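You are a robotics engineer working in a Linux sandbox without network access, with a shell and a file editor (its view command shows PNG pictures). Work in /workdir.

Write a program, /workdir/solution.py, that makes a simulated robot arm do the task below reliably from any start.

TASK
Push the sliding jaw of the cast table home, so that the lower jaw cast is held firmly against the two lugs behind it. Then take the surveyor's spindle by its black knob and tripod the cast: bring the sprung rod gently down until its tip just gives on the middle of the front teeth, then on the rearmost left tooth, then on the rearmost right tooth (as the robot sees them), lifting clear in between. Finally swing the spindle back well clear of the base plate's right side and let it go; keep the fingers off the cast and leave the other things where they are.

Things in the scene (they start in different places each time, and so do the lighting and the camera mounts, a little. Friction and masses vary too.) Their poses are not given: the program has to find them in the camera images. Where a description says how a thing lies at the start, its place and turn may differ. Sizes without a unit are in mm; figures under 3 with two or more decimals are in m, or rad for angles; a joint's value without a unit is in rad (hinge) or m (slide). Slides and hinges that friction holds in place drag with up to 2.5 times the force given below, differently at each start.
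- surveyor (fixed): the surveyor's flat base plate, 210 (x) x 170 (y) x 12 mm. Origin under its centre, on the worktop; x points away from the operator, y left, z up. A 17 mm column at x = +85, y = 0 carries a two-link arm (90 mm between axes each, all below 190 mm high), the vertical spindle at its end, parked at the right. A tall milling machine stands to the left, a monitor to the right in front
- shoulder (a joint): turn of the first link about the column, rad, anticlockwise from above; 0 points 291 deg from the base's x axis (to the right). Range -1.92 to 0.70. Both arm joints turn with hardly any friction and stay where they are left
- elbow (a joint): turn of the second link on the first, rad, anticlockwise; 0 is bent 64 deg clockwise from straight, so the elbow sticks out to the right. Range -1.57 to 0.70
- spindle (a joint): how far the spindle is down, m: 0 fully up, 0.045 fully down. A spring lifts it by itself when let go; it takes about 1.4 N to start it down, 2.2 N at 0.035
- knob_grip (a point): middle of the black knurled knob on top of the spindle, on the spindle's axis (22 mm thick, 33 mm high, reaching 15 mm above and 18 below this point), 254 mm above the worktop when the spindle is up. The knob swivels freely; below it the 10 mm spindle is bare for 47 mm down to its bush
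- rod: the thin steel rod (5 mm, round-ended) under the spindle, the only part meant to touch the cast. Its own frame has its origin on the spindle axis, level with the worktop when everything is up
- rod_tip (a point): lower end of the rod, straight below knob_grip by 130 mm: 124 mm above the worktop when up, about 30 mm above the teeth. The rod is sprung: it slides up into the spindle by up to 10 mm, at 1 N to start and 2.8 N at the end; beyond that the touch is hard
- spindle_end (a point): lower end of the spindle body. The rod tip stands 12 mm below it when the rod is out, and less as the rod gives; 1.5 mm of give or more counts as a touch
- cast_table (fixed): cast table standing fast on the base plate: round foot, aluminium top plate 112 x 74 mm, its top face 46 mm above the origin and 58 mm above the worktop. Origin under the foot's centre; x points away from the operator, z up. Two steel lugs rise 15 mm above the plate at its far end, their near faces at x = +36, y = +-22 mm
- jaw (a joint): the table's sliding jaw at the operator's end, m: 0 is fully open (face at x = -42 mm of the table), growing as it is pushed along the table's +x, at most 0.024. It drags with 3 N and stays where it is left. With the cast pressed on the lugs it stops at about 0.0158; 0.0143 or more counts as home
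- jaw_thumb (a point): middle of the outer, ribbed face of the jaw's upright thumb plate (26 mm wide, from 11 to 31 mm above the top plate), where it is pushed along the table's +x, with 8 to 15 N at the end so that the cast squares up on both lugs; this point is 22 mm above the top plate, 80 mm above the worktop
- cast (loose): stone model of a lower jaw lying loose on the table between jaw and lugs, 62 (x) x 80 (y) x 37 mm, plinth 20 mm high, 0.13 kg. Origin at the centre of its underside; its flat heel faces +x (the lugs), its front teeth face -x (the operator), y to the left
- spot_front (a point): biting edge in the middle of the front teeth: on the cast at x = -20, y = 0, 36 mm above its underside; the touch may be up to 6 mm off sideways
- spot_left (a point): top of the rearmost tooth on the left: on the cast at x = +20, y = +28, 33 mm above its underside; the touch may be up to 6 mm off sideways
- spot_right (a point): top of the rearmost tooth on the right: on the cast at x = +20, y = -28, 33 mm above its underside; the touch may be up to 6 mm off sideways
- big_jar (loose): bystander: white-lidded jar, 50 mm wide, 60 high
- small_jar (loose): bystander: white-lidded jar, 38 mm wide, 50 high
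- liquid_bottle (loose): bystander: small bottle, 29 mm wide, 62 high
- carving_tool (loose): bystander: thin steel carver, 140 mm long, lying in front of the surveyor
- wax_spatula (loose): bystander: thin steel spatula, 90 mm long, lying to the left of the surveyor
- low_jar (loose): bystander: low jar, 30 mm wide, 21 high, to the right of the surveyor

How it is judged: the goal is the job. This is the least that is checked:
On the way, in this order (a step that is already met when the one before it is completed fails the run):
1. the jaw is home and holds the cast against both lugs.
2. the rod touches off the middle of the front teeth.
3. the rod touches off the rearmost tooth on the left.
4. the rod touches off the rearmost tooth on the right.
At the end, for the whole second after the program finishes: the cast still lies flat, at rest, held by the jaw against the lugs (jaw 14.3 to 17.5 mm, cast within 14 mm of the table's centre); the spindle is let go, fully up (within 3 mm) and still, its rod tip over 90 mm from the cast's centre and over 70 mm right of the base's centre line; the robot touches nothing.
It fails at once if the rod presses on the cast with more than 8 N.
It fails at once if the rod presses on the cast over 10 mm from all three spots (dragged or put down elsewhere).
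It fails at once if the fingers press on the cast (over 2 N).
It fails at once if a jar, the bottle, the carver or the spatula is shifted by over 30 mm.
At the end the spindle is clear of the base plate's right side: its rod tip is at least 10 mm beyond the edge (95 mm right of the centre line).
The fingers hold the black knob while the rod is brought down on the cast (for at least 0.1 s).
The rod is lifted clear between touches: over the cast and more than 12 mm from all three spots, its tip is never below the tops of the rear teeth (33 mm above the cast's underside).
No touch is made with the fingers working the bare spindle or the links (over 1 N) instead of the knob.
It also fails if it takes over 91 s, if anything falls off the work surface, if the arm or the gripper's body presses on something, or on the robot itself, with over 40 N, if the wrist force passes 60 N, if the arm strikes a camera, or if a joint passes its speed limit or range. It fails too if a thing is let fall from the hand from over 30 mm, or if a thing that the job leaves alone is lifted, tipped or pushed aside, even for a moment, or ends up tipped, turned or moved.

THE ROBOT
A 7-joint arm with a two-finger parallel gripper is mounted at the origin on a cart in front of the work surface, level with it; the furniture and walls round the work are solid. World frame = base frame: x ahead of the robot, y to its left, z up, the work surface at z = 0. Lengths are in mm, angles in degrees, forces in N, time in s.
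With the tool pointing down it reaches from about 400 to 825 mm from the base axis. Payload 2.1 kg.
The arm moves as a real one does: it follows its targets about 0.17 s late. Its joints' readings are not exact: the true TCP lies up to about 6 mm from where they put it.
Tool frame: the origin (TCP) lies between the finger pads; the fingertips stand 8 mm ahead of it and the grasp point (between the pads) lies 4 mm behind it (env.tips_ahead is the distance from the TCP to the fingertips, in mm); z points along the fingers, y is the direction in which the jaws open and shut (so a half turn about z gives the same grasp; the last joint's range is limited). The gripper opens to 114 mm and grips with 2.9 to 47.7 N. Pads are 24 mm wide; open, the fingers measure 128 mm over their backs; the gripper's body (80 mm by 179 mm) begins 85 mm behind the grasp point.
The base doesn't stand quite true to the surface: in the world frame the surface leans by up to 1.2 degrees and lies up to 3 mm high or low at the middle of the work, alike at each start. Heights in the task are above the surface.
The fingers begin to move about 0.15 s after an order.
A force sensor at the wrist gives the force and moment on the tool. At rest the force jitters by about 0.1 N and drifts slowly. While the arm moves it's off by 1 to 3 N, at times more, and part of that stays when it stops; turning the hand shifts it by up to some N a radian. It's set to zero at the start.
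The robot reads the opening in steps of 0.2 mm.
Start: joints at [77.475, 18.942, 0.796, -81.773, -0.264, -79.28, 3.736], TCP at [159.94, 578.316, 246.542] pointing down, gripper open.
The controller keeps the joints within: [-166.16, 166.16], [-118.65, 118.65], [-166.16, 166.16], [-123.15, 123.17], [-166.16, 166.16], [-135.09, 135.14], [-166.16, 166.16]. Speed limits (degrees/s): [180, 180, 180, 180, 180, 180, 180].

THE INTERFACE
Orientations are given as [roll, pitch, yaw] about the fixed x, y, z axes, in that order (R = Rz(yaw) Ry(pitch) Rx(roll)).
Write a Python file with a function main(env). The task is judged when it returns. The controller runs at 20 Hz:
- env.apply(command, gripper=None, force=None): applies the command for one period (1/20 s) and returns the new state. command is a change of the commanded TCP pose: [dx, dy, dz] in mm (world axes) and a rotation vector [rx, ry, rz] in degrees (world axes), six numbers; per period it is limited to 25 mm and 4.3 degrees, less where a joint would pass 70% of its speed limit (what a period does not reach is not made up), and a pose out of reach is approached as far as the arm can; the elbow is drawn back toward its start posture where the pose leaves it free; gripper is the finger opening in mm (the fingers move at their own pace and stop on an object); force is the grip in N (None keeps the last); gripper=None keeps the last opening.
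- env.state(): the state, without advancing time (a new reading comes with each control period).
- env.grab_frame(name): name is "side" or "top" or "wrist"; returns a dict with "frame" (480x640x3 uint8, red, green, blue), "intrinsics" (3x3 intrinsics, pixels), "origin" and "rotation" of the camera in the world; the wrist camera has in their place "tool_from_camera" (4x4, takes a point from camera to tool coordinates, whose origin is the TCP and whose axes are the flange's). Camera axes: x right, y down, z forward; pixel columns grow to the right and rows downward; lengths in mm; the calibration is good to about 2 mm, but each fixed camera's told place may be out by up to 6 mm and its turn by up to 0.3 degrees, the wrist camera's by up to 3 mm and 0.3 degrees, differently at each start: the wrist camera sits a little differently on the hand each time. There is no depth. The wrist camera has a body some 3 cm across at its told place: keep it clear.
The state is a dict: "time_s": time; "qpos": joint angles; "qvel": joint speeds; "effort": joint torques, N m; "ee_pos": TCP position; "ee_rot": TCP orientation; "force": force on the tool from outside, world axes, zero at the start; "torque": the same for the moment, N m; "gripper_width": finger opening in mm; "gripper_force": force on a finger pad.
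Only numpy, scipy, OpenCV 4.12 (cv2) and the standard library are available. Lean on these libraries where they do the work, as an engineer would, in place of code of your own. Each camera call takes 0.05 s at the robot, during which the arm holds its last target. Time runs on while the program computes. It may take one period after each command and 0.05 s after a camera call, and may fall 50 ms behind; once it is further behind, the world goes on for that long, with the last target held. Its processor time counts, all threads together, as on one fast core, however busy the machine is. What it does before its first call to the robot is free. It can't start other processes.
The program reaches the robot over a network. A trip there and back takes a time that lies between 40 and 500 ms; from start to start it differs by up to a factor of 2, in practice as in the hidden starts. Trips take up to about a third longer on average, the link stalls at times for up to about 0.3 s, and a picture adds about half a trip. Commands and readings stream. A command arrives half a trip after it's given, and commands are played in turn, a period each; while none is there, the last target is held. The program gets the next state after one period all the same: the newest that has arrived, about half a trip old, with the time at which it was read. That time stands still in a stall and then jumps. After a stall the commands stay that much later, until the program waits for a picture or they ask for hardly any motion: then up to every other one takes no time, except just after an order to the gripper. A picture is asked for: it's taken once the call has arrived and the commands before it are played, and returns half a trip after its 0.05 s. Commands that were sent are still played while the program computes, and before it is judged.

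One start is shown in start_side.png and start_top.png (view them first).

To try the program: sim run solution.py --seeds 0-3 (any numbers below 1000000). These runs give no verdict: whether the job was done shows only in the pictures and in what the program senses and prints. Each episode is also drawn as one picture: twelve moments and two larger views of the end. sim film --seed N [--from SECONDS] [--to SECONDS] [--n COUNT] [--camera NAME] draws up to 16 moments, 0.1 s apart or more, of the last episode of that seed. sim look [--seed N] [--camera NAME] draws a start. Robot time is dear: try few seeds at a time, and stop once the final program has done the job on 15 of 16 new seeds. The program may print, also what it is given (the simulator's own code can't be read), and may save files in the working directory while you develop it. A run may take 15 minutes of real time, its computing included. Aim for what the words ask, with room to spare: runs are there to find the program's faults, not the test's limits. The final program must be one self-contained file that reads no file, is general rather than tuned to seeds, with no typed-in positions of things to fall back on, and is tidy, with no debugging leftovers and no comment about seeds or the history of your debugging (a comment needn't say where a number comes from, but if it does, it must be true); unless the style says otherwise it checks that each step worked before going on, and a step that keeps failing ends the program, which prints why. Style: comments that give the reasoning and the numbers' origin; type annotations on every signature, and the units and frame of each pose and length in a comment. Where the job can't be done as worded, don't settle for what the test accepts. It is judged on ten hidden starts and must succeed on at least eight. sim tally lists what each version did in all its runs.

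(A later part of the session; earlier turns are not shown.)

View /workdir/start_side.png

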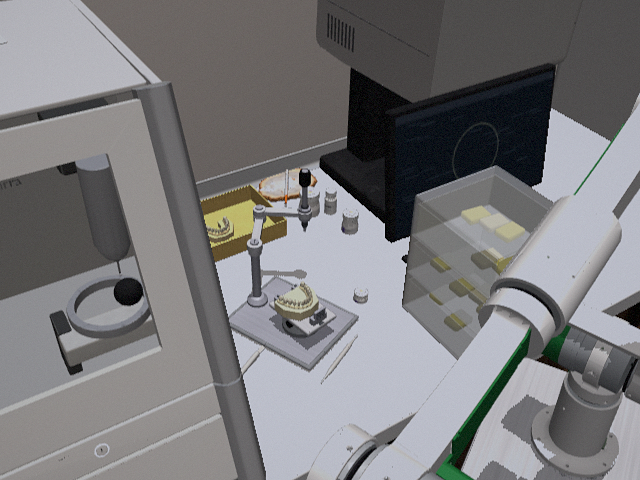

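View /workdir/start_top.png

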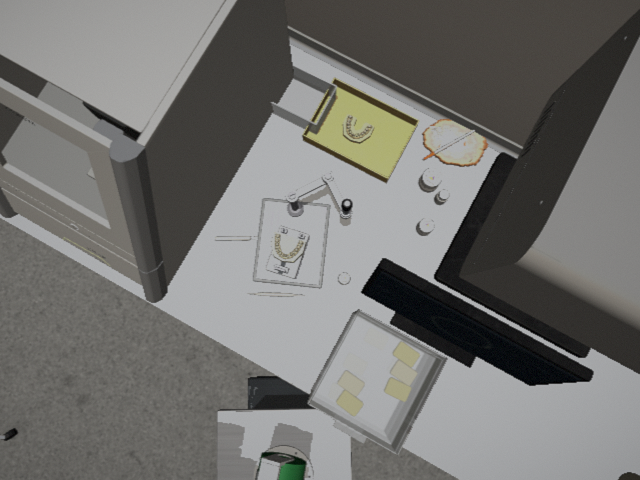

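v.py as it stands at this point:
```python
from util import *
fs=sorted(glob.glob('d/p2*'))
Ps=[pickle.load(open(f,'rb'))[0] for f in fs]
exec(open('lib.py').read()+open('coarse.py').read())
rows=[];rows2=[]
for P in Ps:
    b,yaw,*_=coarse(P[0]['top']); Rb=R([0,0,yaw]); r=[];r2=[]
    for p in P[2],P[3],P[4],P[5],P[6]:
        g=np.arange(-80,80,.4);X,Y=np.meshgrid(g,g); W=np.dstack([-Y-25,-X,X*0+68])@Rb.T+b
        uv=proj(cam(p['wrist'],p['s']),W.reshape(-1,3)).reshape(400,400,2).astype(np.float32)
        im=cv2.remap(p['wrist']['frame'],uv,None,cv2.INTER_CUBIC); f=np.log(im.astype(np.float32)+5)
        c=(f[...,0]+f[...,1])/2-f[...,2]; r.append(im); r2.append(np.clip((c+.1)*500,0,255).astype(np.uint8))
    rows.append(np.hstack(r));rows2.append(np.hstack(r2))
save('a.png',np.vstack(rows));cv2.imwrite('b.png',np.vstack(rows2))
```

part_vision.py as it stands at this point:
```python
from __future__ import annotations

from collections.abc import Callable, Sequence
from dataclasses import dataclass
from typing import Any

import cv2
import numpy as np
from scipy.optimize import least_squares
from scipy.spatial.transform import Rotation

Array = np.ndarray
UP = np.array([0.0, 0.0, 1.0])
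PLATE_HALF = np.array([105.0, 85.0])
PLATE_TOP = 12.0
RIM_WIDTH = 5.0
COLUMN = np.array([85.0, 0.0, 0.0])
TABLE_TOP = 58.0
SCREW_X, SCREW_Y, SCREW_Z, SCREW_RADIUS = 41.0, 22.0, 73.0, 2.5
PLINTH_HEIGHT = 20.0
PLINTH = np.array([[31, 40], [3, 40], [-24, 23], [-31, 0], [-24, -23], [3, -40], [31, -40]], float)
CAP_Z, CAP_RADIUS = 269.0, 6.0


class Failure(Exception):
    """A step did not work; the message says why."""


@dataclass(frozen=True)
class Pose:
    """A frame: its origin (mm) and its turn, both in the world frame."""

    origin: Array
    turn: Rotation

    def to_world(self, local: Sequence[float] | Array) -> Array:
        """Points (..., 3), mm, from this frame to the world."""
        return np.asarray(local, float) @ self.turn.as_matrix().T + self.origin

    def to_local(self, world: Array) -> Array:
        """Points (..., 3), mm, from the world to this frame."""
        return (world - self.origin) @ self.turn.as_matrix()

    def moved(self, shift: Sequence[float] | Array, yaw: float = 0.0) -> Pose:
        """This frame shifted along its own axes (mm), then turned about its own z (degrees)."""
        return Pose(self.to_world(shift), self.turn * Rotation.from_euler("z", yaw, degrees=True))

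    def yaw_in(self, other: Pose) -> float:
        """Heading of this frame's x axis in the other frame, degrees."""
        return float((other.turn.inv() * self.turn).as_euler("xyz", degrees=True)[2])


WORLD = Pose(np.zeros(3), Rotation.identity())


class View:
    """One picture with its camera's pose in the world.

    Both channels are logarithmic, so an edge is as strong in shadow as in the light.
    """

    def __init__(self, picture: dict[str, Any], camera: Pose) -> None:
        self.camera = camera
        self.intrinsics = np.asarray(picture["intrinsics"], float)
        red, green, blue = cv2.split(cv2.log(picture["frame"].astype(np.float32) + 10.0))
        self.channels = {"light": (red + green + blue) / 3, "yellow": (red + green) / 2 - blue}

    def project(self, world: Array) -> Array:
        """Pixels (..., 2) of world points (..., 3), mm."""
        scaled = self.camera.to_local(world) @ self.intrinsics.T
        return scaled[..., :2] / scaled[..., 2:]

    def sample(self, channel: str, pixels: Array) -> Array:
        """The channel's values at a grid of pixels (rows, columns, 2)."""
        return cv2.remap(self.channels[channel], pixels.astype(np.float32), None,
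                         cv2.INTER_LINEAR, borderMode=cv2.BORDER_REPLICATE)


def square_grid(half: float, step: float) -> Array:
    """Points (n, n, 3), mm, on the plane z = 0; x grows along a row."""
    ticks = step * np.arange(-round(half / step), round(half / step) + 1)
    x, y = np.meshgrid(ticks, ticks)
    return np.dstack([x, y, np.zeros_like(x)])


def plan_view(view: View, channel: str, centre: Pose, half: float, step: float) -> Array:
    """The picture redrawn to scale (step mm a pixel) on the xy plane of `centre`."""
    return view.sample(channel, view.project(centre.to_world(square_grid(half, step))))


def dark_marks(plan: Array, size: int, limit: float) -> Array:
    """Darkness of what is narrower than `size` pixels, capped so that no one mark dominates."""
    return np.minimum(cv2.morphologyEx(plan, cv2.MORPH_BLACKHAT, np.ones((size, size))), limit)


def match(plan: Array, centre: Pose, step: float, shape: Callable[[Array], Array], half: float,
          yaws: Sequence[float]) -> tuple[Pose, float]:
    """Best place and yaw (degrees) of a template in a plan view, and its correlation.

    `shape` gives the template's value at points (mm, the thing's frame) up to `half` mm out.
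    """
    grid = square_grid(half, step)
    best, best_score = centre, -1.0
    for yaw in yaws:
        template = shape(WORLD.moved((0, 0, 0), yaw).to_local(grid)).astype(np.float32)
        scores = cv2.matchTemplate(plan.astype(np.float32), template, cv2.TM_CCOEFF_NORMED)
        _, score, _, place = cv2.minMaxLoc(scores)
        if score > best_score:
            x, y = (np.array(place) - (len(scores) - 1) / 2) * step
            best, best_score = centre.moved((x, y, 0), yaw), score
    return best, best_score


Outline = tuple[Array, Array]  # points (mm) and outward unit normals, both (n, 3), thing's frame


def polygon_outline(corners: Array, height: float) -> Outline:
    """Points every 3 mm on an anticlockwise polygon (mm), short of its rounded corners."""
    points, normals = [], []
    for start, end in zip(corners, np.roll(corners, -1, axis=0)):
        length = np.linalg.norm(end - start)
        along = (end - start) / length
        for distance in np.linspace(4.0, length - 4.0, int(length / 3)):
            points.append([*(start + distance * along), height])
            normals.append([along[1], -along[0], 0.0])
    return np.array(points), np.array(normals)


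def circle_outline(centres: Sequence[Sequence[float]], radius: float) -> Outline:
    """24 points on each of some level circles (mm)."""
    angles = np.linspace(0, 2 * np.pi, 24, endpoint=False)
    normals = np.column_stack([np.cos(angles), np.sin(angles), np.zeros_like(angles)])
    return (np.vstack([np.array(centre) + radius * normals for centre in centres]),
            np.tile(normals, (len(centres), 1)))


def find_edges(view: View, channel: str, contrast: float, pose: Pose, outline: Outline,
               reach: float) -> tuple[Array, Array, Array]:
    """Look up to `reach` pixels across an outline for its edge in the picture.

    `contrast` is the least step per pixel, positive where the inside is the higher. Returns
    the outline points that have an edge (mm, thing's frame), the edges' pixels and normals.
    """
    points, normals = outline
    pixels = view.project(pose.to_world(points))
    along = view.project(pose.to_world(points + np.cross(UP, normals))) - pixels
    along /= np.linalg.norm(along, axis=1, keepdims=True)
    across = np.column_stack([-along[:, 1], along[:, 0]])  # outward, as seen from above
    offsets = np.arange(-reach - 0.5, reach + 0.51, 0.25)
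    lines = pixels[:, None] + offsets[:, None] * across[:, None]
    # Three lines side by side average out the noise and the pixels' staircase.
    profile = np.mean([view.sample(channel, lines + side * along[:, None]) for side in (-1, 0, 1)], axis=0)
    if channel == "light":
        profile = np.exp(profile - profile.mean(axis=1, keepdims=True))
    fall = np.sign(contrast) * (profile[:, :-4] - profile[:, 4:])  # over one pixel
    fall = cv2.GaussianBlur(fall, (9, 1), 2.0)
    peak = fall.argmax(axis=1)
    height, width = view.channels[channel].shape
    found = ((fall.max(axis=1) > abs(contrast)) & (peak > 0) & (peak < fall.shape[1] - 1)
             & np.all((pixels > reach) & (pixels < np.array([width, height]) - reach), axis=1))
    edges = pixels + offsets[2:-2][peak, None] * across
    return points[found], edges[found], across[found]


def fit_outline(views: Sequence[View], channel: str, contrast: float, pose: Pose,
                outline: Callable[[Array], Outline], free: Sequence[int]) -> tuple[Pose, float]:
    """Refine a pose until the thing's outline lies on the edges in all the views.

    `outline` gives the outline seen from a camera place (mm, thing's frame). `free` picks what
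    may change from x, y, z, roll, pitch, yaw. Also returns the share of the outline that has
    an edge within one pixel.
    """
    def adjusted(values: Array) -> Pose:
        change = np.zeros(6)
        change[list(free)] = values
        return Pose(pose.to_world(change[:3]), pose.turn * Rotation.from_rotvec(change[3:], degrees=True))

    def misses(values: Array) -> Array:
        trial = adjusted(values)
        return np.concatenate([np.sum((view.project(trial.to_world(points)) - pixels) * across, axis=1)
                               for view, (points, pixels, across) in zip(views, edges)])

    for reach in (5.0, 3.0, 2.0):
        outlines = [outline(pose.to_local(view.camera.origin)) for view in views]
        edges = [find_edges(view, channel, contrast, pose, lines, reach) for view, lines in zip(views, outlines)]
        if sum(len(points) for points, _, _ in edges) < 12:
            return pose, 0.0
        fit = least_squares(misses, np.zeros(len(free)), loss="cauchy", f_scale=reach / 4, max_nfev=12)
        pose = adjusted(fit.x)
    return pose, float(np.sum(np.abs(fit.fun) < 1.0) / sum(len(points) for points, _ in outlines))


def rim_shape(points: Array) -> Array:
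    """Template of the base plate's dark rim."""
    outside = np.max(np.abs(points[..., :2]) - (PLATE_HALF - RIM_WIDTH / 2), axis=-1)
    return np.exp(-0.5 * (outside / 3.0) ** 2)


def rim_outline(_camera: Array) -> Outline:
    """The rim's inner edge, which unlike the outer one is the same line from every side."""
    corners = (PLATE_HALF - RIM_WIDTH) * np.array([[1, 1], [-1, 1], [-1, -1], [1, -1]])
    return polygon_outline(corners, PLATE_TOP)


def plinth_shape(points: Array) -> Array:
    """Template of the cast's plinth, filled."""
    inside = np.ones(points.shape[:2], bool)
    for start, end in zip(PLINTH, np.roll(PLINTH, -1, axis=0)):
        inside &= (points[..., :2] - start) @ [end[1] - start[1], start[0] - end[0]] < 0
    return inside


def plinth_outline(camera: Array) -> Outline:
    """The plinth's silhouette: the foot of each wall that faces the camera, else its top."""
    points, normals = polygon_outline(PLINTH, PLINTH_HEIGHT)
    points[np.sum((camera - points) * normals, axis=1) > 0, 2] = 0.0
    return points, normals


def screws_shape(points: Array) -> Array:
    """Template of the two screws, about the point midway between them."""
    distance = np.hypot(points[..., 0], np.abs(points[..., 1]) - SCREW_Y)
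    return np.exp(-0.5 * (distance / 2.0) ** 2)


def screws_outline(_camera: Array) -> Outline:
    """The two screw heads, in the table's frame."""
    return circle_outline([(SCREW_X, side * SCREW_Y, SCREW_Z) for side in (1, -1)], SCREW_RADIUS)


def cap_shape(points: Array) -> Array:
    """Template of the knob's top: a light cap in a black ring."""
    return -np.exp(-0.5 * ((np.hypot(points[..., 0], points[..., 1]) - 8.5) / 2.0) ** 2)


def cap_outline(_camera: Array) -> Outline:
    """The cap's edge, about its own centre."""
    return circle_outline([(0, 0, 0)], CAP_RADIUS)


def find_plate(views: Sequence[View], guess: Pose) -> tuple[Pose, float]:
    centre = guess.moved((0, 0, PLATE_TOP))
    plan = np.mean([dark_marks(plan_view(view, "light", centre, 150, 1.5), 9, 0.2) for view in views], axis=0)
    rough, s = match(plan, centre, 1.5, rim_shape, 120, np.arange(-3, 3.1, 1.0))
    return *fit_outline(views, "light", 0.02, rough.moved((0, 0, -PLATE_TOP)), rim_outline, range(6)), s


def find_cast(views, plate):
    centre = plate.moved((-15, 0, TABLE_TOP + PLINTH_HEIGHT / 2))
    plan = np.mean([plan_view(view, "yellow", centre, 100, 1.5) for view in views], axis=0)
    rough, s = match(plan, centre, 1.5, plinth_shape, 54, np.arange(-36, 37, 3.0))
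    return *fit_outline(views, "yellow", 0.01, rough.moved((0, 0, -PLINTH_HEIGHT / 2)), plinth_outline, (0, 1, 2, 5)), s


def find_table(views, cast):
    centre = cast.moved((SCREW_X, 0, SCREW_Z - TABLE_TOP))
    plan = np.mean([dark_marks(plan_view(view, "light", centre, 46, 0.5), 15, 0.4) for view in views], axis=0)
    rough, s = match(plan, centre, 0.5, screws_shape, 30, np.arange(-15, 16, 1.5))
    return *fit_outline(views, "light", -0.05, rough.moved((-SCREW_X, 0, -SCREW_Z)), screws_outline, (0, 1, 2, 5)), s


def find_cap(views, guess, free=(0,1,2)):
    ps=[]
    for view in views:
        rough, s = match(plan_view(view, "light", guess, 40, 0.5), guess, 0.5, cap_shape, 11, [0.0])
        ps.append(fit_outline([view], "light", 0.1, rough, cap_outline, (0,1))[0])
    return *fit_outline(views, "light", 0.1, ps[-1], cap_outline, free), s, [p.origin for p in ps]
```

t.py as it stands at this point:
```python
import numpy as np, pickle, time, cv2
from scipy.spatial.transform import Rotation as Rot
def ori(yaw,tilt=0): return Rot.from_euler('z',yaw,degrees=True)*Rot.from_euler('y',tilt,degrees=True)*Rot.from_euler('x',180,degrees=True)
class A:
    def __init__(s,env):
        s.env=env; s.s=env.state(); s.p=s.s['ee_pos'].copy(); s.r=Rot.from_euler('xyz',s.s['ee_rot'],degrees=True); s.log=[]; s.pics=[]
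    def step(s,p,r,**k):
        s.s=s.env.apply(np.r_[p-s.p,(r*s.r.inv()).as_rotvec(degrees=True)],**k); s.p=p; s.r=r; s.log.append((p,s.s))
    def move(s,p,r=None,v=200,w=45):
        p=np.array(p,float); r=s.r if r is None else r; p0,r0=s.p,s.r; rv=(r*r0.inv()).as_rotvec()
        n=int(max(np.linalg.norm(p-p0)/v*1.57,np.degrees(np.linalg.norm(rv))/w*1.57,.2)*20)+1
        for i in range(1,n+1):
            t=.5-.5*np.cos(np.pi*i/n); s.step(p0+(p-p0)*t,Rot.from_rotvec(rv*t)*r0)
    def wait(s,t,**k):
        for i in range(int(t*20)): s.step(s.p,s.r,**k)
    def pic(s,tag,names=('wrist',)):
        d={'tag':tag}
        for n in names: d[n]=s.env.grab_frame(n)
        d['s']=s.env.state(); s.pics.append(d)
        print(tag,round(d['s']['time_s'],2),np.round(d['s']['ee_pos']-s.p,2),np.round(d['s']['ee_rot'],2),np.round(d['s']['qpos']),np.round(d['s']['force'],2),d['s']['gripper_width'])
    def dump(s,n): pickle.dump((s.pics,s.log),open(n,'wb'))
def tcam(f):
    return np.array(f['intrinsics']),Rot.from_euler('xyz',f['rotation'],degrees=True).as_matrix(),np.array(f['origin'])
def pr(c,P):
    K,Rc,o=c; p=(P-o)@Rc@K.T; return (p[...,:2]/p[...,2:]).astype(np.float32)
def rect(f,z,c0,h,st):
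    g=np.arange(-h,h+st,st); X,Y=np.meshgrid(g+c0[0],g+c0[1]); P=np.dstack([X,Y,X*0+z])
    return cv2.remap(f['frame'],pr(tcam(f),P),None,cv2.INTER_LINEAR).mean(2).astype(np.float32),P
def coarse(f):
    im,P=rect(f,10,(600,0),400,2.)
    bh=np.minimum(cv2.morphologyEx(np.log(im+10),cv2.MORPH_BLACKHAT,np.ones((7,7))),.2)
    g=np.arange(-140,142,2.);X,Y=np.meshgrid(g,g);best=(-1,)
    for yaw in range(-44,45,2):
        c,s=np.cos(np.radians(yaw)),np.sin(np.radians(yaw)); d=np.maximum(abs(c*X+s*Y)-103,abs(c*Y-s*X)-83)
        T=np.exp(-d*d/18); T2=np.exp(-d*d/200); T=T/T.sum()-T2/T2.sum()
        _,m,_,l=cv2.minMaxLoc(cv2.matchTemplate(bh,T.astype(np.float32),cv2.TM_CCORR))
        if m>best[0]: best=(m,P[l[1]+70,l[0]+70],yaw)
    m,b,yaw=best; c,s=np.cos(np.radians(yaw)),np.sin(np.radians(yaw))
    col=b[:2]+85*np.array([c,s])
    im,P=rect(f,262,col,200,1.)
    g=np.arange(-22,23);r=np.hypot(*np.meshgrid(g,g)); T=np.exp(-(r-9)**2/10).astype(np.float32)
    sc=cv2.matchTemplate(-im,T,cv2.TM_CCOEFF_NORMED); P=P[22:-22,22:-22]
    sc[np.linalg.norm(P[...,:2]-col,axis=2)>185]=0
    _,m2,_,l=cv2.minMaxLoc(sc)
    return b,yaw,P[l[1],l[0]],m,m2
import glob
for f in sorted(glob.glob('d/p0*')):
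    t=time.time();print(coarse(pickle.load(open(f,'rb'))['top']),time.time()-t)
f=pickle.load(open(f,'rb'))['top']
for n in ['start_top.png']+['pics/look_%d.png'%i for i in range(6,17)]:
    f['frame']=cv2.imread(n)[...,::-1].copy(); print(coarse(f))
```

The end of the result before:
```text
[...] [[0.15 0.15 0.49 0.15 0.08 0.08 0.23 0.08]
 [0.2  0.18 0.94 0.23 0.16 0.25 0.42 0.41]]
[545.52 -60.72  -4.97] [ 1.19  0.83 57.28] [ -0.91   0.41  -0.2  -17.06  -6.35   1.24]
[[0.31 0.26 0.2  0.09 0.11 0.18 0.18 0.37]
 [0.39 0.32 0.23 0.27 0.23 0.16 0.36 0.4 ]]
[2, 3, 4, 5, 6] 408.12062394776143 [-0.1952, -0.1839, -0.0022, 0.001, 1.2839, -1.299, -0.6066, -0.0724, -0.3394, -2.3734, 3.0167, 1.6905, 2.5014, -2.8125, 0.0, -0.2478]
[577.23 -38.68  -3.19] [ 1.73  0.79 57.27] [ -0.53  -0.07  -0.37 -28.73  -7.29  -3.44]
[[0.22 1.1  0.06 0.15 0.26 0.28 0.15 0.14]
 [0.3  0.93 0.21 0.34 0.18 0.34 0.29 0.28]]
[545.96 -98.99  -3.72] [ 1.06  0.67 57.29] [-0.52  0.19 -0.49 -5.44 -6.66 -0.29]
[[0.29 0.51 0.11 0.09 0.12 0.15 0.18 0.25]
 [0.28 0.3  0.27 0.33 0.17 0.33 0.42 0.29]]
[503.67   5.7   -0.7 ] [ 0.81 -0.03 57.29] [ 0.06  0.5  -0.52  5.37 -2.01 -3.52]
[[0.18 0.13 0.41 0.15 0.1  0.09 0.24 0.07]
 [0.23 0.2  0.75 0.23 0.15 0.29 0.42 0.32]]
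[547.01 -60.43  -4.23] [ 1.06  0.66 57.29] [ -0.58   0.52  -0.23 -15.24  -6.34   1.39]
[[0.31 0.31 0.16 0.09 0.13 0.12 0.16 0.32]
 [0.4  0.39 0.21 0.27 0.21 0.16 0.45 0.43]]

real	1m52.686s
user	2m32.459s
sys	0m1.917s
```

```bash
cd /workdir; python3 - <<'E'
s=open('part_vision.py').read()
body=s[s.index('class Failure'):s.index('def find_plate')]
head='''"""Clamp a dental cast on a surveyor's table and tripod it with the surveyor's rod.

The top camera finds the surveyor roughly. The wrist camera then measures the base plate, the
cast, the table and the knob by fitting their known outlines to several pictures. All those
pictures are taken with the hand turned as it is when it holds the knob, so the errors of the
camera's mount and of the joints' readings shift the knob and the teeth alike and drop out.
Force tells when the jaw is home and when the rod gives.

Units: mm, degrees, N and s. Frames: "world" is the robot's base frame. "plate", "table" and
"cast" have the axes the task gives them (x away from the operator, y left, z up); the plate's
and the table's origins lie at worktop height, the cast's at the centre of its underside.
"""
from __future__ import annotations

from collections.abc import Callable, Sequence
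from dataclasses import dataclass
from typing import Any

import cv2
import numpy as np
from scipy.optimize import least_squares
from scipy.spatial.transform import Rotation

Array = np.ndarray
UP = np.array([0.0, 0.0, 1.0])
PERIOD = 0.05  # s, one command

# Sizes given in the task (mm; heights above the worktop).
PLATE_HALF = np.array([105.0, 85.0])
PLATE_TOP = 12.0
COLUMN = np.array([85.0, 0.0, 0.0])  # plate frame
ARM_LENGTH = 180.0  # both links in line
TABLE_TOP = 58.0
PLINTH_HEIGHT = 20.0
CAST_HOME_X = 36.0 - 31.0  # table frame: the lugs' faces less half the cast's length
JAW_TRAVEL = 15.8
KNOB_WIDTH = 22.0
GRIP_BELOW_CAP = 15.0
CAP_Z = 254.0 + GRIP_BELOW_CAP  # top of the knob, spindle up
TIP_BELOW_CAP = 130.0 + GRIP_BELOW_CAP
SPOTS = {  # cast frame, in the order they are touched
    "front teeth": (-20.0, 0.0, 36.0),
    "rear left tooth": (20.0, 28.0, 33.0),
    "rear right tooth": (20.0, -28.0, 33.0),
}
FINGER_THICKNESS = (128.0 - 114.0) / 2

# Springs given in the task: N to start, and N/mm from the forces at either end.
SPINDLE_RATE = (2.2 - 1.4) / 35.0
ROD_PRELOAD, ROD_RATE = 1.0, (2.8 - 1.0) / 10.0

# Sizes the task does not give, measured in wrist camera pictures (mm).
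RIM_WIDTH = 7.25  # dark band round the base plate
SCREW_X, SCREW_Y, SCREW_Z, SCREW_RADIUS = 41.0, 22.0, 73.0, 2.6  # dark head on each lug, table frame
PLINTH = np.array([[31, 39], [2.5, 40], [-25.2, 24.4], [-31, 0],
                   [-25.2, -24.4], [2.5, -40], [31, -39]])  # cast frame, anticlockwise
CAP_RADIUS = 6.2  # light cap on top of the knob
THUMB_X = -53.0  # outer face of the thumb plate with the jaw open, table frame

# The bench is a corridor between the mill and the monitor, running 30 degrees right of the
# world's x. The hand keeps its 179 mm length along it, and leans 20 degrees towards the mill:
# that takes its body away from the monitor and gives the camera a view past the knob.
ALONG = np.array([np.cos(np.radians(-30)), np.sin(np.radians(-30)), 0.0])  # world
ACROSS = np.cross(UP, ALONG)  # world, towards the mill
WORK_TURN = Rotation.from_euler("xyz", [180, 20, 60], degrees=True)  # world
CORRIDOR_MOUTH = np.array([400.0, 150.0, 380.0])  # TCP, world: inside the mill's corner, over the box

PUSH_FORCE = 11.5  # N, the middle of the 8 to 15 asked for
GRIP_FORCE = 15.0  # N, ample for the 5 N of both springs
GIVE = 3.5  # mm: clear of the 1.5 that counts as a touch, far from the hard stop at 10
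CARRY_DEPTH = 5.0  # mm the spindle is held down in transit: off its top stop, tip 25 over the teeth
MAX_DEPTH = 43.0  # mm, short of the spindle's 45
PARK = np.array([85.0, -125.0, CAP_Z])  # cap, plate frame: 40 mm beyond the right edge


'''
open('p_head.py','w').write(head); open('p_body.py','w').write(body)
E
cat > p_tail.py <<'E'
def survey_from_above(picture: dict[str, Any]) -> tuple[Pose, Array]:
    """Rough pose of the plate and place of the knob's cap (mm), world, from the top camera."""
    view = View(picture, Pose(np.asarray(picture["origin"], float),
                              Rotation.from_euler("xyz", picture["rotation"], degrees=True)))
    # Search what the arm can reach of the corridor; the tray beyond is a rectangle of like size.
    centre = WORLD.moved((550, 0, PLATE_TOP))
    plan = dark_marks(plan_view(view, "light", centre, 320, 2.0), 7, 0.2)
    rim, score = match(plan, centre, 2.0, rim_shape, 120, np.arange(-44, 45, 2.0))
    require(score > 0.2, f"the top camera shows no base plate (match {score:.2f})")
    plate = rim.moved((0, 0, -PLATE_TOP))

    # The spindle is parked to the column's right, within the links' reach.
    centre = plate.moved(COLUMN + (0, -ARM_LENGTH / 2, CAP_Z))
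    plan = plan_view(view, "light", centre, 125, 1.0)
    cap, score = match(plan, centre, 1.0, knob_shape, 22, [0.0])
    require(score > 0.4, f"the top camera shows no knob (match {score:.2f})")
    return plate, cap.origin


def find_plate(views: Sequence[View], guess: Pose) -> Pose:
    """The plate's pose, world, lean included: the spindle stands square to it."""
    centre = guess.moved((0, 0, PLATE_TOP))
    plan = np.mean([dark_marks(plan_view(view, "light", centre, 150, 1.5), 9, 0.2) for view in views], axis=0)
    rough, _ = match(plan, centre, 1.5, rim_shape, 120, np.arange(-3, 3.1, 1.0))
    plate, share = fit_outline(views, "light", 0.02, rough.moved((0, 0, -PLATE_TOP)), rim_outline, range(6))
    require(share > 0.35, f"only {share:.0%} of the base plate's rim was found")
    return plate


def find_cast(views: Sequence[View], plate: Pose) -> Pose:
    """The cast's pose, world; it is the only yellow thing over the plate."""
    centre = plate.moved((0, 0, TABLE_TOP + PLINTH_HEIGHT / 2))
    plan = np.mean([plan_view(view, "yellow", centre, 108, 1.5) for view in views], axis=0)
    rough, _ = match(plan, centre, 1.5, plinth_shape, 54, np.arange(-36, 37, 3.0))
    cast, share = fit_outline(views, "yellow", 0.01, rough.moved((0, 0, -PLINTH_HEIGHT / 2)),
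                              plinth_outline, (0, 1, 2, 5))
    require(share > 0.45, f"only {share:.0%} of the cast's outline was found")
    return cast


def find_table(views: Sequence[View], cast: Pose) -> Pose:
    """The table's pose, world, from the screws in the lugs just behind the cast."""
    centre = cast.moved((SCREW_X, 0, SCREW_Z - TABLE_TOP))
    plan = np.mean([dark_marks(plan_view(view, "light", centre, 46, 0.5), 15, 0.4) for view in views], axis=0)
    rough, _ = match(plan, centre, 0.5, screws_shape, 30, np.arange(-15, 16, 1.5))
    table, share = fit_outline(views, "light", -0.05, rough.moved((-SCREW_X, 0, -SCREW_Z)),
                               screws_outline, (0, 1, 5))
    require(share > 0.5, f"only {share:.0%} of the lug screws' outline was found")
    return table


def find_cap(view: View, guess: Pose, within: float) -> Pose:
    """The knob's cap on the xy plane of `guess`, at most `within` mm from it along x and y."""
    step = 0.5
    plan = plan_view(view, "light", guess, within + 9.0, step)
    radius = np.linalg.norm(square_grid(9.0, step), axis=2)
    # All of the cap is lighter than all of the black ring round it, which holds for no jar's lid.
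    contrast = (cv2.erode(plan, np.uint8(radius < CAP_RADIUS - 2))
                - cv2.dilate(plan, np.uint8(np.abs(radius - CAP_RADIUS - 1.5) < 0.4)))
    border = len(radius) // 2
    _, best, _, place = cv2.minMaxLoc(contrast[border:-border, border:-border])
    require(best > 0.15, f"the knob's cap is not where it should be (contrast {best:.2f})")
    rough = guess.moved((*(np.array(place) * step - within), 0))
    cap, share = fit_outline([view], "light", 0.1, rough, cap_outline, (0, 1))
    require(share > 0.5, f"only {share:.0%} of the outline of the knob's cap was found")
    return cap


def triangulate(views: Sequence[View], seen: Sequence[Pose]) -> Array:
    """The point (mm, world) nearest the rays from each camera through the place it saw."""
    rays = [place.origin - view.camera.origin for view, place in zip(views, seen)]
    off_ray = [np.eye(3) - np.outer(ray, ray) / (ray @ ray) for ray in rays]
    return np.linalg.solve(sum(off_ray), sum(m @ view.camera.origin for m, view in zip(off_ray, views)))


class Arm:
    """Smooth straight moves of the TCP, in the world frame, and readings taken at rest."""

    def __init__(self, env: Any) -> None:
        self.env = env
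        self.states = [env.state()]  # every distinct reading so far
        self.target = self.pose()  # where the commands sent so far lead

    def pose(self) -> Pose:
        """The TCP's newest reading."""
        state = self.states[-1]
        return Pose(np.asarray(state["ee_pos"], float), Rotation.from_euler("xyz", state["ee_rot"], degrees=True))

    def recent(self, key: str, count: int) -> Array:
        """The last `count` readings of one quantity."""
        return np.array([state[key] for state in self.states[-count:]])

    def record(self, state: dict[str, Any]) -> None:
        """Keep a reading unless the link has stalled and it is an old one again."""
        if state["time_s"] > self.states[-1]["time_s"]:
            self.states.append(state)

    def step(self, goal: Pose, **gripper: float) -> None:
        """Command one period."""
        turn = (goal.turn * self.target.turn.inv()).as_rotvec(degrees=True)
        self.record(self.env.apply(np.r_[goal.origin - self.target.origin, turn], **gripper))
        self.target = goal

    def move(self, place: Array, turn: Rotation | None = None, speed: float = 200.0) -> None:
        """Send a minimum-jerk move to `place` (mm), at a mean `speed` (mm/s) at most."""
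        start = self.target
        shift = place - start.origin
        swing = np.zeros(3) if turn is None else (turn * start.turn.inv()).as_rotvec(degrees=True)
        length = np.linalg.norm(shift)
        # The root keeps the acceleration under 600 mm/s^2, or the arm rings on stopping.
        duration = max(length / speed, np.sqrt(5.8 * length / 600.0), np.linalg.norm(swing) / 30.0, 0.2)
        for t in np.linspace(0, 1, int(duration / PERIOD) + 2)[1:]:
            part = t ** 3 * (10 - 15 * t + 6 * t * t)
            self.step(Pose(start.origin + part * shift, Rotation.from_rotvec(part * swing, degrees=True) * start.turn))

    def wait(self, readings: int) -> None:
        """Hold the target until so many new readings have come."""
        wanted = len(self.states) + readings
        while len(self.states) < wanted:
            self.step(self.target)

    def settle(self) -> None:
        """Wait until the commands have been played and the TCP stands still (0.25 mm in 0.2 s)."""
        self.wait(8)
        for _ in range(40):
            if np.ptp(self.recent("ee_pos", 5), axis=0).max() < 0.25:
                return
            self.wait(1)

    def go(self, place: Array, turn: Rotation | None = None, speed: float = 200.0) -> None:
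        """Move through free space and come to rest."""
        self.move(place, turn, speed)
        self.settle()
        miss = np.linalg.norm(self.pose().origin - place)
        require(miss < 10.0, f"the arm stopped {miss:.0f} mm from its goal")
        # The commands are only changes, so take the reading as the start of the next ones.
        self.target = self.pose()

    def force(self) -> Array:
        """The force on the hand (N, world), averaged over 0.3 s; call it at rest."""
        self.wait(2)
        return self.recent("force", 6).mean(axis=0)

    def fingers(self, opening: float) -> float:
        """Move the fingers to `opening` (mm) or until they stop; returns the opening they reach."""
        self.step(self.target, gripper=opening, force=GRIP_FORCE)
        self.wait(12)
        while np.ptp(self.recent("gripper_width", 4)) > 0.5:
            self.wait(1)
        return float(self.states[-1]["gripper_width"])

    def look(self) -> View:
        """A wrist camera picture; call it at rest, so that the reading belongs to it."""
        picture = self.env.grab_frame("wrist")
        self.record(self.env.state())
        tool, mount = self.pose(), np.asarray(picture["tool_from_camera"])
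        return View(picture, Pose(tool.to_world(mount[:3, 3]), tool.turn * Rotation.from_matrix(mount[:3, :3])))


def look_round(arm: Arm, centre: Array, offsets: Sequence[Sequence[float]]) -> list[View]:
    """Pictures with the TCP at offsets (along the corridor, across it, up; mm) from a world point."""
    views = []
    for offset in offsets:
        arm.go(centre + np.array(offset) @ [ALONG, ACROSS, UP], WORK_TURN)
        views.append(arm.look())
    return views


def inspect(arm: Arm, plate: Pose, views: list[View]) -> tuple[Pose, Pose, Pose, list[View]]:
    """Measure plate, table and cast (world) from over the plate."""
    new = look_round(arm, plate.to_world((-20, 0, 240)), [(-45, -30, 0), (35, -20, 0)])
    plate = find_plate(views + new, plate)
    cast = find_cast(new, plate)
    return plate, find_table(new, cast), cast, new


def push_jaw(arm: Arm, table: Pose) -> None:
    """Push the thumb plate with the flat back of the shut fingers."""
    forward = table.turn.apply([1.0, 0.0, 0.0])
    turn = table.turn * Rotation.from_euler("xyz", [180, 0, 90], degrees=True)
    touching = table.to_world((THUMB_X - FINGER_THICKNESS, 0, 72.0 + arm.env.tips_ahead))
    start = touching - 12.0 * forward
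    arm.move(start + 130.0 * UP, turn)
    arm.go(start, speed=120.0)
    zero = arm.force()
    for _ in range(400):
        arm.step(Pose(arm.target.origin + 0.15 * forward, arm.target.turn))
        if (zero - arm.recent("force", 2).mean(axis=0)) @ forward > 10:
            break
    arm.wait(20)
    print("push", (zero - arm.force()) @ forward, (arm.pose().origin - touching) @ forward)
    arm.move(start + 15.0 * forward, speed=40.0)
    arm.move(start + 15.0 * forward + 130.0 * UP)


def take_knob(arm: Arm, plate: Pose, guess: Array) -> Pose:
    """Grip the knob; returns its cap's pose (world) as held, spindle up."""
    over = guess + 30.0 * UP
    arm.move(np.r_[arm.target.origin[:2], over[2]] + 20 * UP)
    arm.step(arm.target, gripper=114.0)
    views = look_round(arm, over, [(-45, 45, 10), (10, -5, 0)])
    cap = Pose(plate.to_world([*plate.to_local(guess)[:2], CAP_Z]), plate.turn)
    seen = [find_cap(view, cap, 30.0) for view in views]
    cap = Pose(triangulate(views, seen), plate.turn)
    print("cap", plate.to_local(cap.origin), [plate.to_local(s.origin) for s in seen])
    arm.step(arm.target, gripper=50.0)
    arm.go(cap.to_world((0, 0, -GRIP_BELOW_CAP)), speed=60.0)
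    width = arm.fingers(0.0)
    require(abs(width - KNOB_WIDTH) < 3.0, f"the fingers shut to {width:.1f} mm, not on the knob")
    held = find_cap(arm.look(), cap, 10.0)
    print("held", cap.to_local(held.origin))
    return held


def rod_give(depths: Array, forces: Array) -> float:
    """How far the rod has given (mm) at the last of some readings of depth (mm) and force (N).

    Tries each depth for the first contact and keeps the one at which the two springs explain
    the forces best; the sensor's offset drops out with the mean.
    """
    contacts = np.arange(depths.min() + 1.0, depths.max() + 0.5, 0.1)
    give = depths - contacts[:, None]
    springs = SPINDLE_RATE * depths + (give > 0) * (ROD_PRELOAD + ROD_RATE * give)
    return max(0.0, float(depths[-1] - contacts[np.var(forces - springs, axis=1).argmin()]))


def touch(arm: Arm, name: str, top: Array, axis: Array, expected: float) -> None:
    """Touch off one spot."""
    arm.go(top - CARRY_DEPTH * axis, speed=80.0)
    arm.go(top - (expected - 7.0) * axis, speed=40.0)
    first = len(arm.states) - 4
    depth = expected - 7.0
    goal = expected + GIVE
    for _ in range(4):
        while depth < goal:
            depth = min(goal, depth + 5.0 * PERIOD)
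            arm.step(Pose(top - depth * axis, arm.target.turn))
        arm.settle()
        count = len(arm.states) - first
        give = rod_give((top - arm.recent("ee_pos", count)) @ axis, arm.recent("force", count) @ axis)
        print(name, expected, depth, give)
        if give > 2.5 or depth >= MAX_DEPTH:
            break
        goal = min(MAX_DEPTH, depth + GIVE - give)
    arm.look(); arm.env.grab_frame("side")
    arm.go(top - CARRY_DEPTH * axis, speed=40.0)


def run(env: Any) -> None:
    arm = Arm(env)
    plate, knob = survey_from_above(env.grab_frame("top"))
    arm.step(arm.target, gripper=0.0, force=GRIP_FORCE)
    arm.move(CORRIDOR_MOUTH, WORK_TURN, speed=300.0)
    plate, table, cast, views = inspect(arm, plate, [])
    def show():
        print(arm.states[-1]["time_s"], plate.origin.round(1), (plate.turn.apply(UP)*57.3).round(2), plate.to_local(table.origin).round(1), table.yaw_in(plate), table.to_local(cast.origin).round(2), cast.yaw_in(table))
    show()
    push_jaw(arm, table)
    plate, table, cast, views = inspect(arm, plate, views)
    show()
    cap = take_knob(arm, plate, knob)
    axis = plate.turn.apply(UP)
    grip = arm.pose().origin - cap.origin
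    arm.move(arm.target.origin - CARRY_DEPTH * axis)
    for name, spot in SPOTS.items():
        cap_at_touch = cast.to_world(spot) + TIP_BELOW_CAP * axis
        expected = (cap.origin - cap_at_touch) @ axis
        touch(arm, name, cap_at_touch + expected * axis + grip, axis, expected)
    park = cap.moved((*(PARK - plate.to_local(cap.origin))[:2], 0))
    arm.move(park.origin + grip - CARRY_DEPTH * axis, speed=80.0)
    arm.go(park.origin + grip)
    arm.fingers(60.0)
    arm.go(park.origin + grip + 50.0 * axis)
    print("parked", plate.to_local(find_cap(arm.look(), park, 20.0).origin))


def main(env: Any) -> None:
    """Do the task, or say why it could not be done."""
    try:
        run(env)
    except Failure as failure:
        print(f"Stopped: {failure}.")
E
python3 - <<'E'
b=open('/workdir/p_body.py').read()
b=b.replace('''@dataclass(frozen=True)''','''def require(condition: bool, complaint: str) -> None:
    """End the step with `complaint` unless the condition holds."""
    if not condition:
        raise Failure(complaint)


@dataclass(frozen=True)''')
b=b.replace('def cap_shape','def knob_shape').replace('''"""Template of the knob's top: a light cap in a black ring."""''','''"""Template of the knob from far above: a black ring, 9 mm out, round the light cap."""''').replace('- 8.5) / 2.0)','- 9.0) / 2.2)')
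open('/workdir/solution.py','w').write(open('/workdir/p_head.py').read()+b+open('/workdir/p_tail.py').read())
E
cat > rec.py <<'E'


import pickle as _pk
_main=main
class _Rec:
    def __init__(s,e): s.e=e; s.tips_ahead=e.tips_ahead; s.log=[]; s.pics=[]
    def state(s): return s.e.state()
    def apply(s,c,**k):
        r=s.e.apply(c,**k); s.log.append((np.array(c),r)); return r
    def grab_frame(s,n):
        f=s.e.grab_frame(n); s.pics.append({'n':n,n:f,'s':s.e.state(),'i':len(s.log)}); return f
def main(env):
    r=_Rec(env)
    try: _main(r)
    finally:
        o=r.pics[0]['top']['origin']; n='d/TAG_%d_%d.pkl'%(o[2],o[0]); print(n); _pk.dump((r.pics,r.log),open(n,'wb'))
E
cat > dev.sh <<'E'
#!/bin/bash
(cat solution.py; sed "s/TAG/$1/" rec.py) > dev.py; sim run dev.py --seeds $2
E
chmod +x dev.sh
cat > t5.py <<'E'
from solution import *
import pickle,glob,time
np.set_printoptions(precision=2,suppress=True,linewidth=200)
def wv(p):
    T=np.array(p['wrist']['tool_from_camera']); t=Pose(p['s']['ee_pos'],Rotation.from_euler('xyz',p['s']['ee_rot'],degrees=True))
    return View(p['wrist'],Pose(t.to_world(T[:3,3]),t.turn*Rotation.from_matrix(T[:3,:3])))
if __name__=='__main__':
  import solution
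  def req(c,m): print('     ',c,m)
  solution.require=req
  for f in sorted(glob.glob('d/p2*')):
    P=pickle.load(open(f,'rb'))[0]; t=time.process_time(); pl,k=survey_from_above(P[0]['top']); print(time.process_time()-t)
    vs=[wv(p) for p in P[1:]]; t=time.process_time()
    pl=find_plate(vs[4:6],pl); c=find_cast(vs[4:6],pl); tb=find_table(vs[4:6],c); print(time.process_time()-t)
    print(pl.origin,pl.turn.apply(UP)*57.3,pl.to_local(c.origin),tb.to_local(c.origin),c.yaw_in(tb))
    g=Pose(pl.to_world([*pl.to_local(k)[:2],269]),pl.turn); s=[find_cap(v,g,30) for v in vs[6:]]; print(pl.to_local(triangulate(vs[6:],s)),pl.to_local(k))
  f=P[0]['top']
  for n in ['start_top.png']+['pics/look_%d.png'%i for i in range(6,17)]:
    f['frame']=cv2.imread(n)[...,::-1].copy(); pl,k=survey_from_above(f); print(pl.origin,pl.to_local(k))
E
python3 t5.py
```

```text
      True the top camera shows no base plate (match 0.54)
      True the top camera shows no knob (match 0.73)
0.3269451590000001
      True only 86% of the base plate's rim was found
      True only 97% of the cast's outline was found
      True only 100% of the lug screws' outline was found
0.5394009590000002
[602.72 -57.44  -4.21] [ 1.05  0.88 57.28] [-23.5    9.46  58.55] [ 2.53  0.93 58.  ] 0.22213984259900746
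      True the knob's cap is not where it should be (contrast 0.82)
      True only 100% of the outline of the knob's cap was found
      True the knob's cap is not where it should be (contrast 0.97)
      True only 100% of the outline of the knob's cap was found
[  41.51 -118.67  267.78] [  32.34 -113.81  271.4 ]
      True the top camera shows no base plate (match 0.63)
      True the top camera shows no knob (match 0.68)
0.2144534669999998
      True only 81% of the base plate's rim was found
      True only 98% of the cast's outline was found
      True only 100% of the lug screws' outline was found
0.5417044930000001
[ 551.19 -103.63   -2.6 ] [ 0.86  0.46 57.29] [-16.77  -3.39  56.87] [-2.46 -0.02 58.  ] -1.129846130617969
      True the knob's cap is not where it should be (contrast 0.84)
      True only 100% of the outline of the knob's cap was found
      True the knob's cap is not where it should be (contrast 0.71)
      True only 100% of the outline of the knob's cap was found
[  49.8  -132.86  269.76] [  49.98 -129.46  271.34]
      True the top camera shows no base plate (match 0.58)
      True the top camera shows no knob (match 0.75)
0.2279055809999999
      True only 84% of the base plate's rim was found
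      True only 98% of the cast's outline was found
      False only 48% of the lug screws' outline was found
0.5361916630000003
[496.87   5.69  -4.65] [ 0.93  0.4  57.29] [-29.04   1.1   57.41] [-2.26 -6.19 58.  ] -0.14591721783234932
      True the knob's cap is not where it should be (contrast 0.59)
      True only 100% of the outline of the knob's cap was found
      True the knob's cap is not where it should be (contrast 0.95)
      True only 100% of the outline of the knob's cap was found
[  82.74 -142.32  266.15] [  79.71 -136.26  273.47]
      True the top camera shows no base plate (match 0.63)
      True the top camera shows no knob (match 0.71)
0.23585195300000006
      True only 86% of the base plate's rim was found
      True only 94% of the cast's outline was found
      True only 97% of the lug screws' outline was found
0.5345027360000003
[559.05 -67.16  -2.05] [ 1.06  0.3  57.29] [-11.68  -0.51  57.41] [ 0.86 -3.3  58.  ] 2.3781886644523498
      True the knob's cap is not where it should be (contrast 0.89)
      True only 100% of the outline of the knob's cap was found
      True the knob's cap is not where it should be (contrast 1.11)
      True only 100% of the outline of the knob's cap was found
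[  81.84 -137.98  269.99] [  82.22 -133.74  271.44]
      True the top camera shows no base plate (match 0.56)
      True the top camera shows no knob (match 0.72)
[542. -48.   0.] [  58. -121.  269.]
      True the top camera shows no base plate (match 0.53)
      True the top camera shows no knob (match 0.78)
[452. -20.  -0.] [  84. -142.  269.]
      True the top camera shows no base plate (match 0.61)
      True the top camera shows no knob (match 0.76)
[476.   0.  -0.] [  86. -138.  269.]
      True the top camera shows no base plate (match 0.63)
      True the top camera shows no knob (match 0.71)
[560. -64.  -0.] [  83. -137.  269.]
      True the top camera shows no base plate (match 0.50)
      True the top camera shows no knob (match 0.72)
[500.  24.   0.] [  55. -137.  269.]
      True the top camera shows no base plate (match 0.64)
      True the top camera shows no knob (match 0.69)
[534. -98.   0.] [  54. -135.  269.]
      True the top camera shows no base plate (match 0.56)
      True the top camera shows no knob (match 0.71)
[494. -30.   0.] [  84. -139.  269.]
      True the top camera shows no base plate (match 0.55)
      True the top camera shows no knob (match 0.71)
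[540. -58.   0.] [  71. -139.  269.]
      True the top camera shows no base plate (match 0.54)
      True the top camera shows no knob (match 0.73)
[568. -62.  -0.] [  52. -112.  269.]
      True the top camera shows no base plate (match 0.59)
      True the top camera shows no knob (match 0.73)
[540. -46.  -0.] [  49. -121.  269.]
      True the top camera shows no base plate (match 0.57)
      True the top camera shows no knob (match 0.69)
[510.  14.  -0.] [  56. -134.  269.]
      True the top camera shows no base plate (match 0.56)
      True the top camera shows no knob (match 0.68)
[536. -60.   0.] [  72. -127.  269.]
```

```bash
cd /workdir; cat > v.py <<'E'
from t5 import *
def disc(plan,r,limit):
    n=int(r+3); out=0
    for a in np.linspace(0,2*np.pi,16,endpoint=False):
        d=np.array([np.cos(a),np.sin(a)])
        sh=lambda k: cv2.warpAffine(plan,np.float32([[1,0,-k*d[0]],[0,1,-k*d[1]]]),plan.shape[::-1],borderMode=cv2.BORDER_REPLICATE)
        out=out+np.clip((sh(r+2)-sh(r-2))/limit,-1,1)/16
    return out
rows=[]
for f in sorted(glob.glob('d/p2*')):
    P=pickle.load(open(f,'rb'))[0]; pl,k=survey_from_above(P[0]['top']); vs=[wv(p) for p in P[1:]]
    pl=find_plate(vs[4:6],pl); c=find_cast(vs[4:6],pl); ce=c.moved((41,0,15))
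    ps=[plan_view(v,'light',ce,40,.5) for v in vs[4:6]]
    ims=[np.exp(p)*1.2 for p in ps]+[np.mean([dark_marks(p,15,.4) for p in ps],0)*600,np.mean([disc(p,5.2,.15) for p in ps],0)*255]
    rows.append(np.vstack([cv2.resize(np.clip(i.T[50:115],0,255),None,fx=3,fy=3,interpolation=cv2.INTER_CUBIC) for i in ims]))
cv2.imwrite('a.png',np.hstack(rows))
E
python3 v.py
```

View /workdir/a.png

```text
[ WARN:0@3.056] global loadsave.cpp:1063 imwrite_ Unsupported depth image for selected encoder is fallbacked to CV_8U.
```

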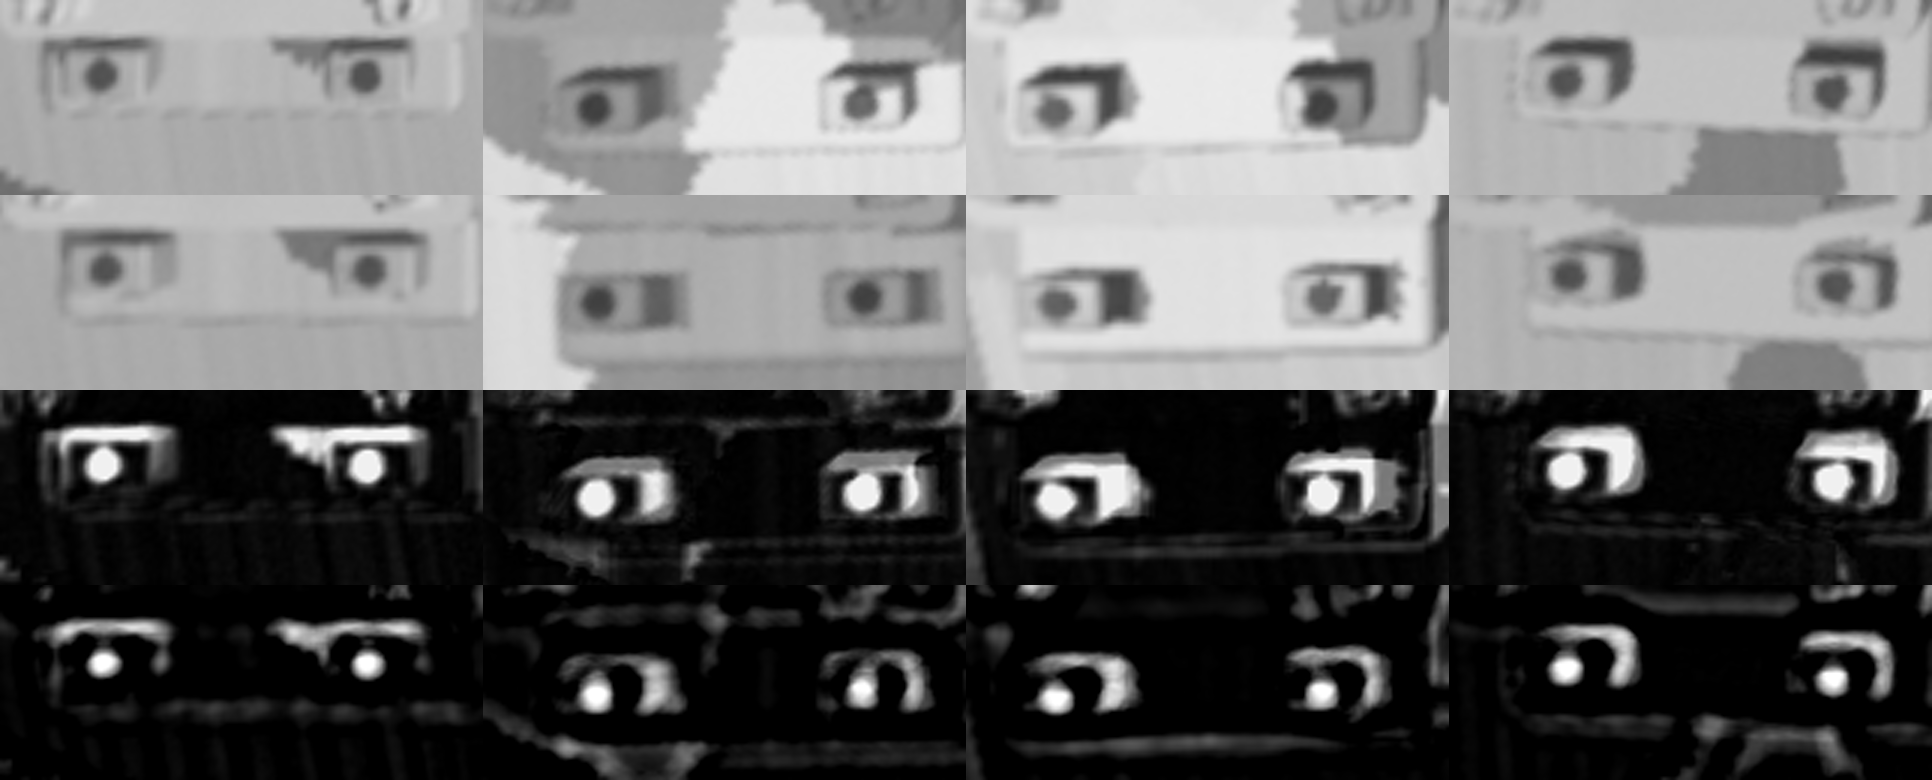

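```bash
cd /workdir; python3 - <<'E'
s=open('solution.py').read()
s=s.replace('''def match(plan''','''def dark_discs(plan: Array, radius: float) -> Array:
    """How much darker a disc of `radius` pixels about each pixel is than nearly all round it.

    The third least of 16 directions counts: a dark stripe or corner fails in more than that,
    while a disc with a little shadow at one side still passes.
    """
    def shifted(offset: Array) -> Array:
        return cv2.warpAffine(plan, np.c_[np.eye(2), offset], plan.shape[::-1], borderMode=cv2.BORDER_REPLICATE)

    directions = circle_outline([(0, 0, 0)], 1.0, 16)[1][:, :2]
    steps = [shifted((radius + 2.5) * way) - shifted((radius - 3.0) * way) for way in directions]
    return np.maximum(np.sort(steps, axis=0)[2], 0.0)


def match(plan''')
s=s.replace('''radius: float) -> Outline:
    """24 points on each of some level circles (mm)."""
    angles = np.linspace(0, 2 * np.pi, 24, endpoint=False)''','''radius: float, count: int = 24) -> Outline:
    """`count` points on each of some level circles (mm)."""
    angles = np.linspace(0, 2 * np.pi, count, endpoint=False)''')
s=s.replace('''    plan = np.mean([dark_marks(plan_view(view, "light", centre, 46, 0.5), 15, 0.4) for view in views], axis=0)
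''','''    plan = np.mean([dark_discs(plan_view(view, "light", centre, 46, 0.5), SCREW_RADIUS / 0.5)
                    for view in views], axis=0)
''')
s=s.replace('rough, _ = match(plan, centre, 0.5, screws_shape','rough, _ = match(np.minimum(plan, 0.25), centre, 0.5, screws_shape').replace("(distance / 2.0) ** 2","(distance / 1.2) ** 2")
a=s.index('    plan = plan_view(view, "light", guess, within + 9.0');b=s.index('    require(best > 0.15')
s=s[:a]+'''    plan = plan_view(view, "light", guess, within + 9.0, step)
    contrast = dark_discs(-plan, CAP_RADIUS / step)  # light in black: a dark disc in the negative
    border = round(9.0 / step)
    _, best, _, place = cv2.minMaxLoc(contrast[border:-border, border:-border])
'''+s[b:]
open('solution.py','w').write(s)
E
python3 t5.py | head -48 | grep -v top; ./dev.sh a 5
```

```text
0.3500262890000001
      True only 86% of the base plate's rim was found
      True only 97% of the cast's outline was found
      True only 100% of the lug screws' outline was found
0.8084927009999998
[602.72 -57.44  -4.21] [ 1.05  0.88 57.28] [-23.5    9.46  58.55] [ 2.53  0.92 58.  ] 0.22660964616161597
      True the knob's cap is not where it should be (contrast 1.10)
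      True only 100% of the outline of the knob's cap was found
      True the knob's cap is not where it should be (contrast 1.34)
      True only 100% of the outline of the knob's cap was found
[  41.5  -118.66  267.8 ] [  32.34 -113.81  271.4 ]
0.33114045800000014
      True only 81% of the base plate's rim was found
      True only 98% of the cast's outline was found
      True only 100% of the lug screws' outline was found
0.8049968989999998
[ 551.19 -103.63   -2.6 ] [ 0.86  0.46 57.29] [-16.77  -3.39  56.87] [-2.46 -0.01 58.  ] -1.1487469126316747
      True the knob's cap is not where it should be (contrast 1.19)
      True only 100% of the outline of the knob's cap was found
      True the knob's cap is not where it should be (contrast 1.27)
      True only 100% of the outline of the knob's cap was found
[  49.79 -132.91  269.7 ] [  49.98 -129.46  271.34]
0.3546359849999998
      True only 84% of the base plate's rim was found
      True only 98% of the cast's outline was found
      True only 92% of the lug screws' outline was found
0.816002289
[496.87   5.69  -4.65] [ 0.93  0.4  57.29] [-29.04   1.1   57.41] [-2.73  4.   58.  ] -1.2039545117120363
      True the knob's cap is not where it should be (contrast 0.94)
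      True only 100% of the outline of the knob's cap was found
      True the knob's cap is not where it should be (contrast 1.24)
      True only 100% of the outline of the knob's cap was found
[  82.73 -142.4   266.05] [  79.71 -136.26  273.47]
0.29768647699999917
      True only 86% of the base plate's rim was found
      True only 94% of the cast's outline was found
      True only 96% of the lug screws' outline was found
0.5890888900000002
[559.05 -67.16  -2.05] [ 1.06  0.3  57.29] [-11.68  -0.51  57.41] [ 0.86 -3.29 58.  ] 2.369185620188122
      True the knob's cap is not where it should be (contrast 1.14)
seed 5: ran (62.21 s, 0.72 s of it while the program computed)
  peaks (forces smoothed over 0.04 s; joint_speed as a share of its limit): {'wrist_N': 16.39, 'joint_speed': 0.2}
  printed:
    7.7417 [496.9   6.   -4.3] [ 0.99  0.29 57.29] [-27.6  -2.8   0.5] -13.230909953757777 [-2.51  4.02 58.  ] -1.2885688138448028
    push 11.425118945690214 13.728049784265727
    27.8 [496.9   6.   -4.4] [ 0.97  0.25 57.29] [-27.6  -2.6   1.3] -13.061319866978302 [ 5.26  3.45 58.  ] 0.28900614813624853
    cap [  83.57013719 -139.36330562  269.72284257] [array([  83.22697317, -140.44989661,  269.        ]), array([  83.77292521, -139.47375911,  269.        ])]
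    held [ 2.30892885e-02  3.11738596e-01 -1.20279586e-14]
    front teeth 29.404684180808058 32.90468418080806 3.3497787955950535
    rear left tooth 32.40468418080805 35.90468418080805 3.1969920513737975
    rear right tooth 32.40468418080805 35.90468418080805 3.0844309006781216
    parked [  85.34319532 -125.03936736  269.72284257]
    d/a_1485_347.pkl
seed 5 drawn, picture: /workdir/pics/film_10_5.png
1 run
```

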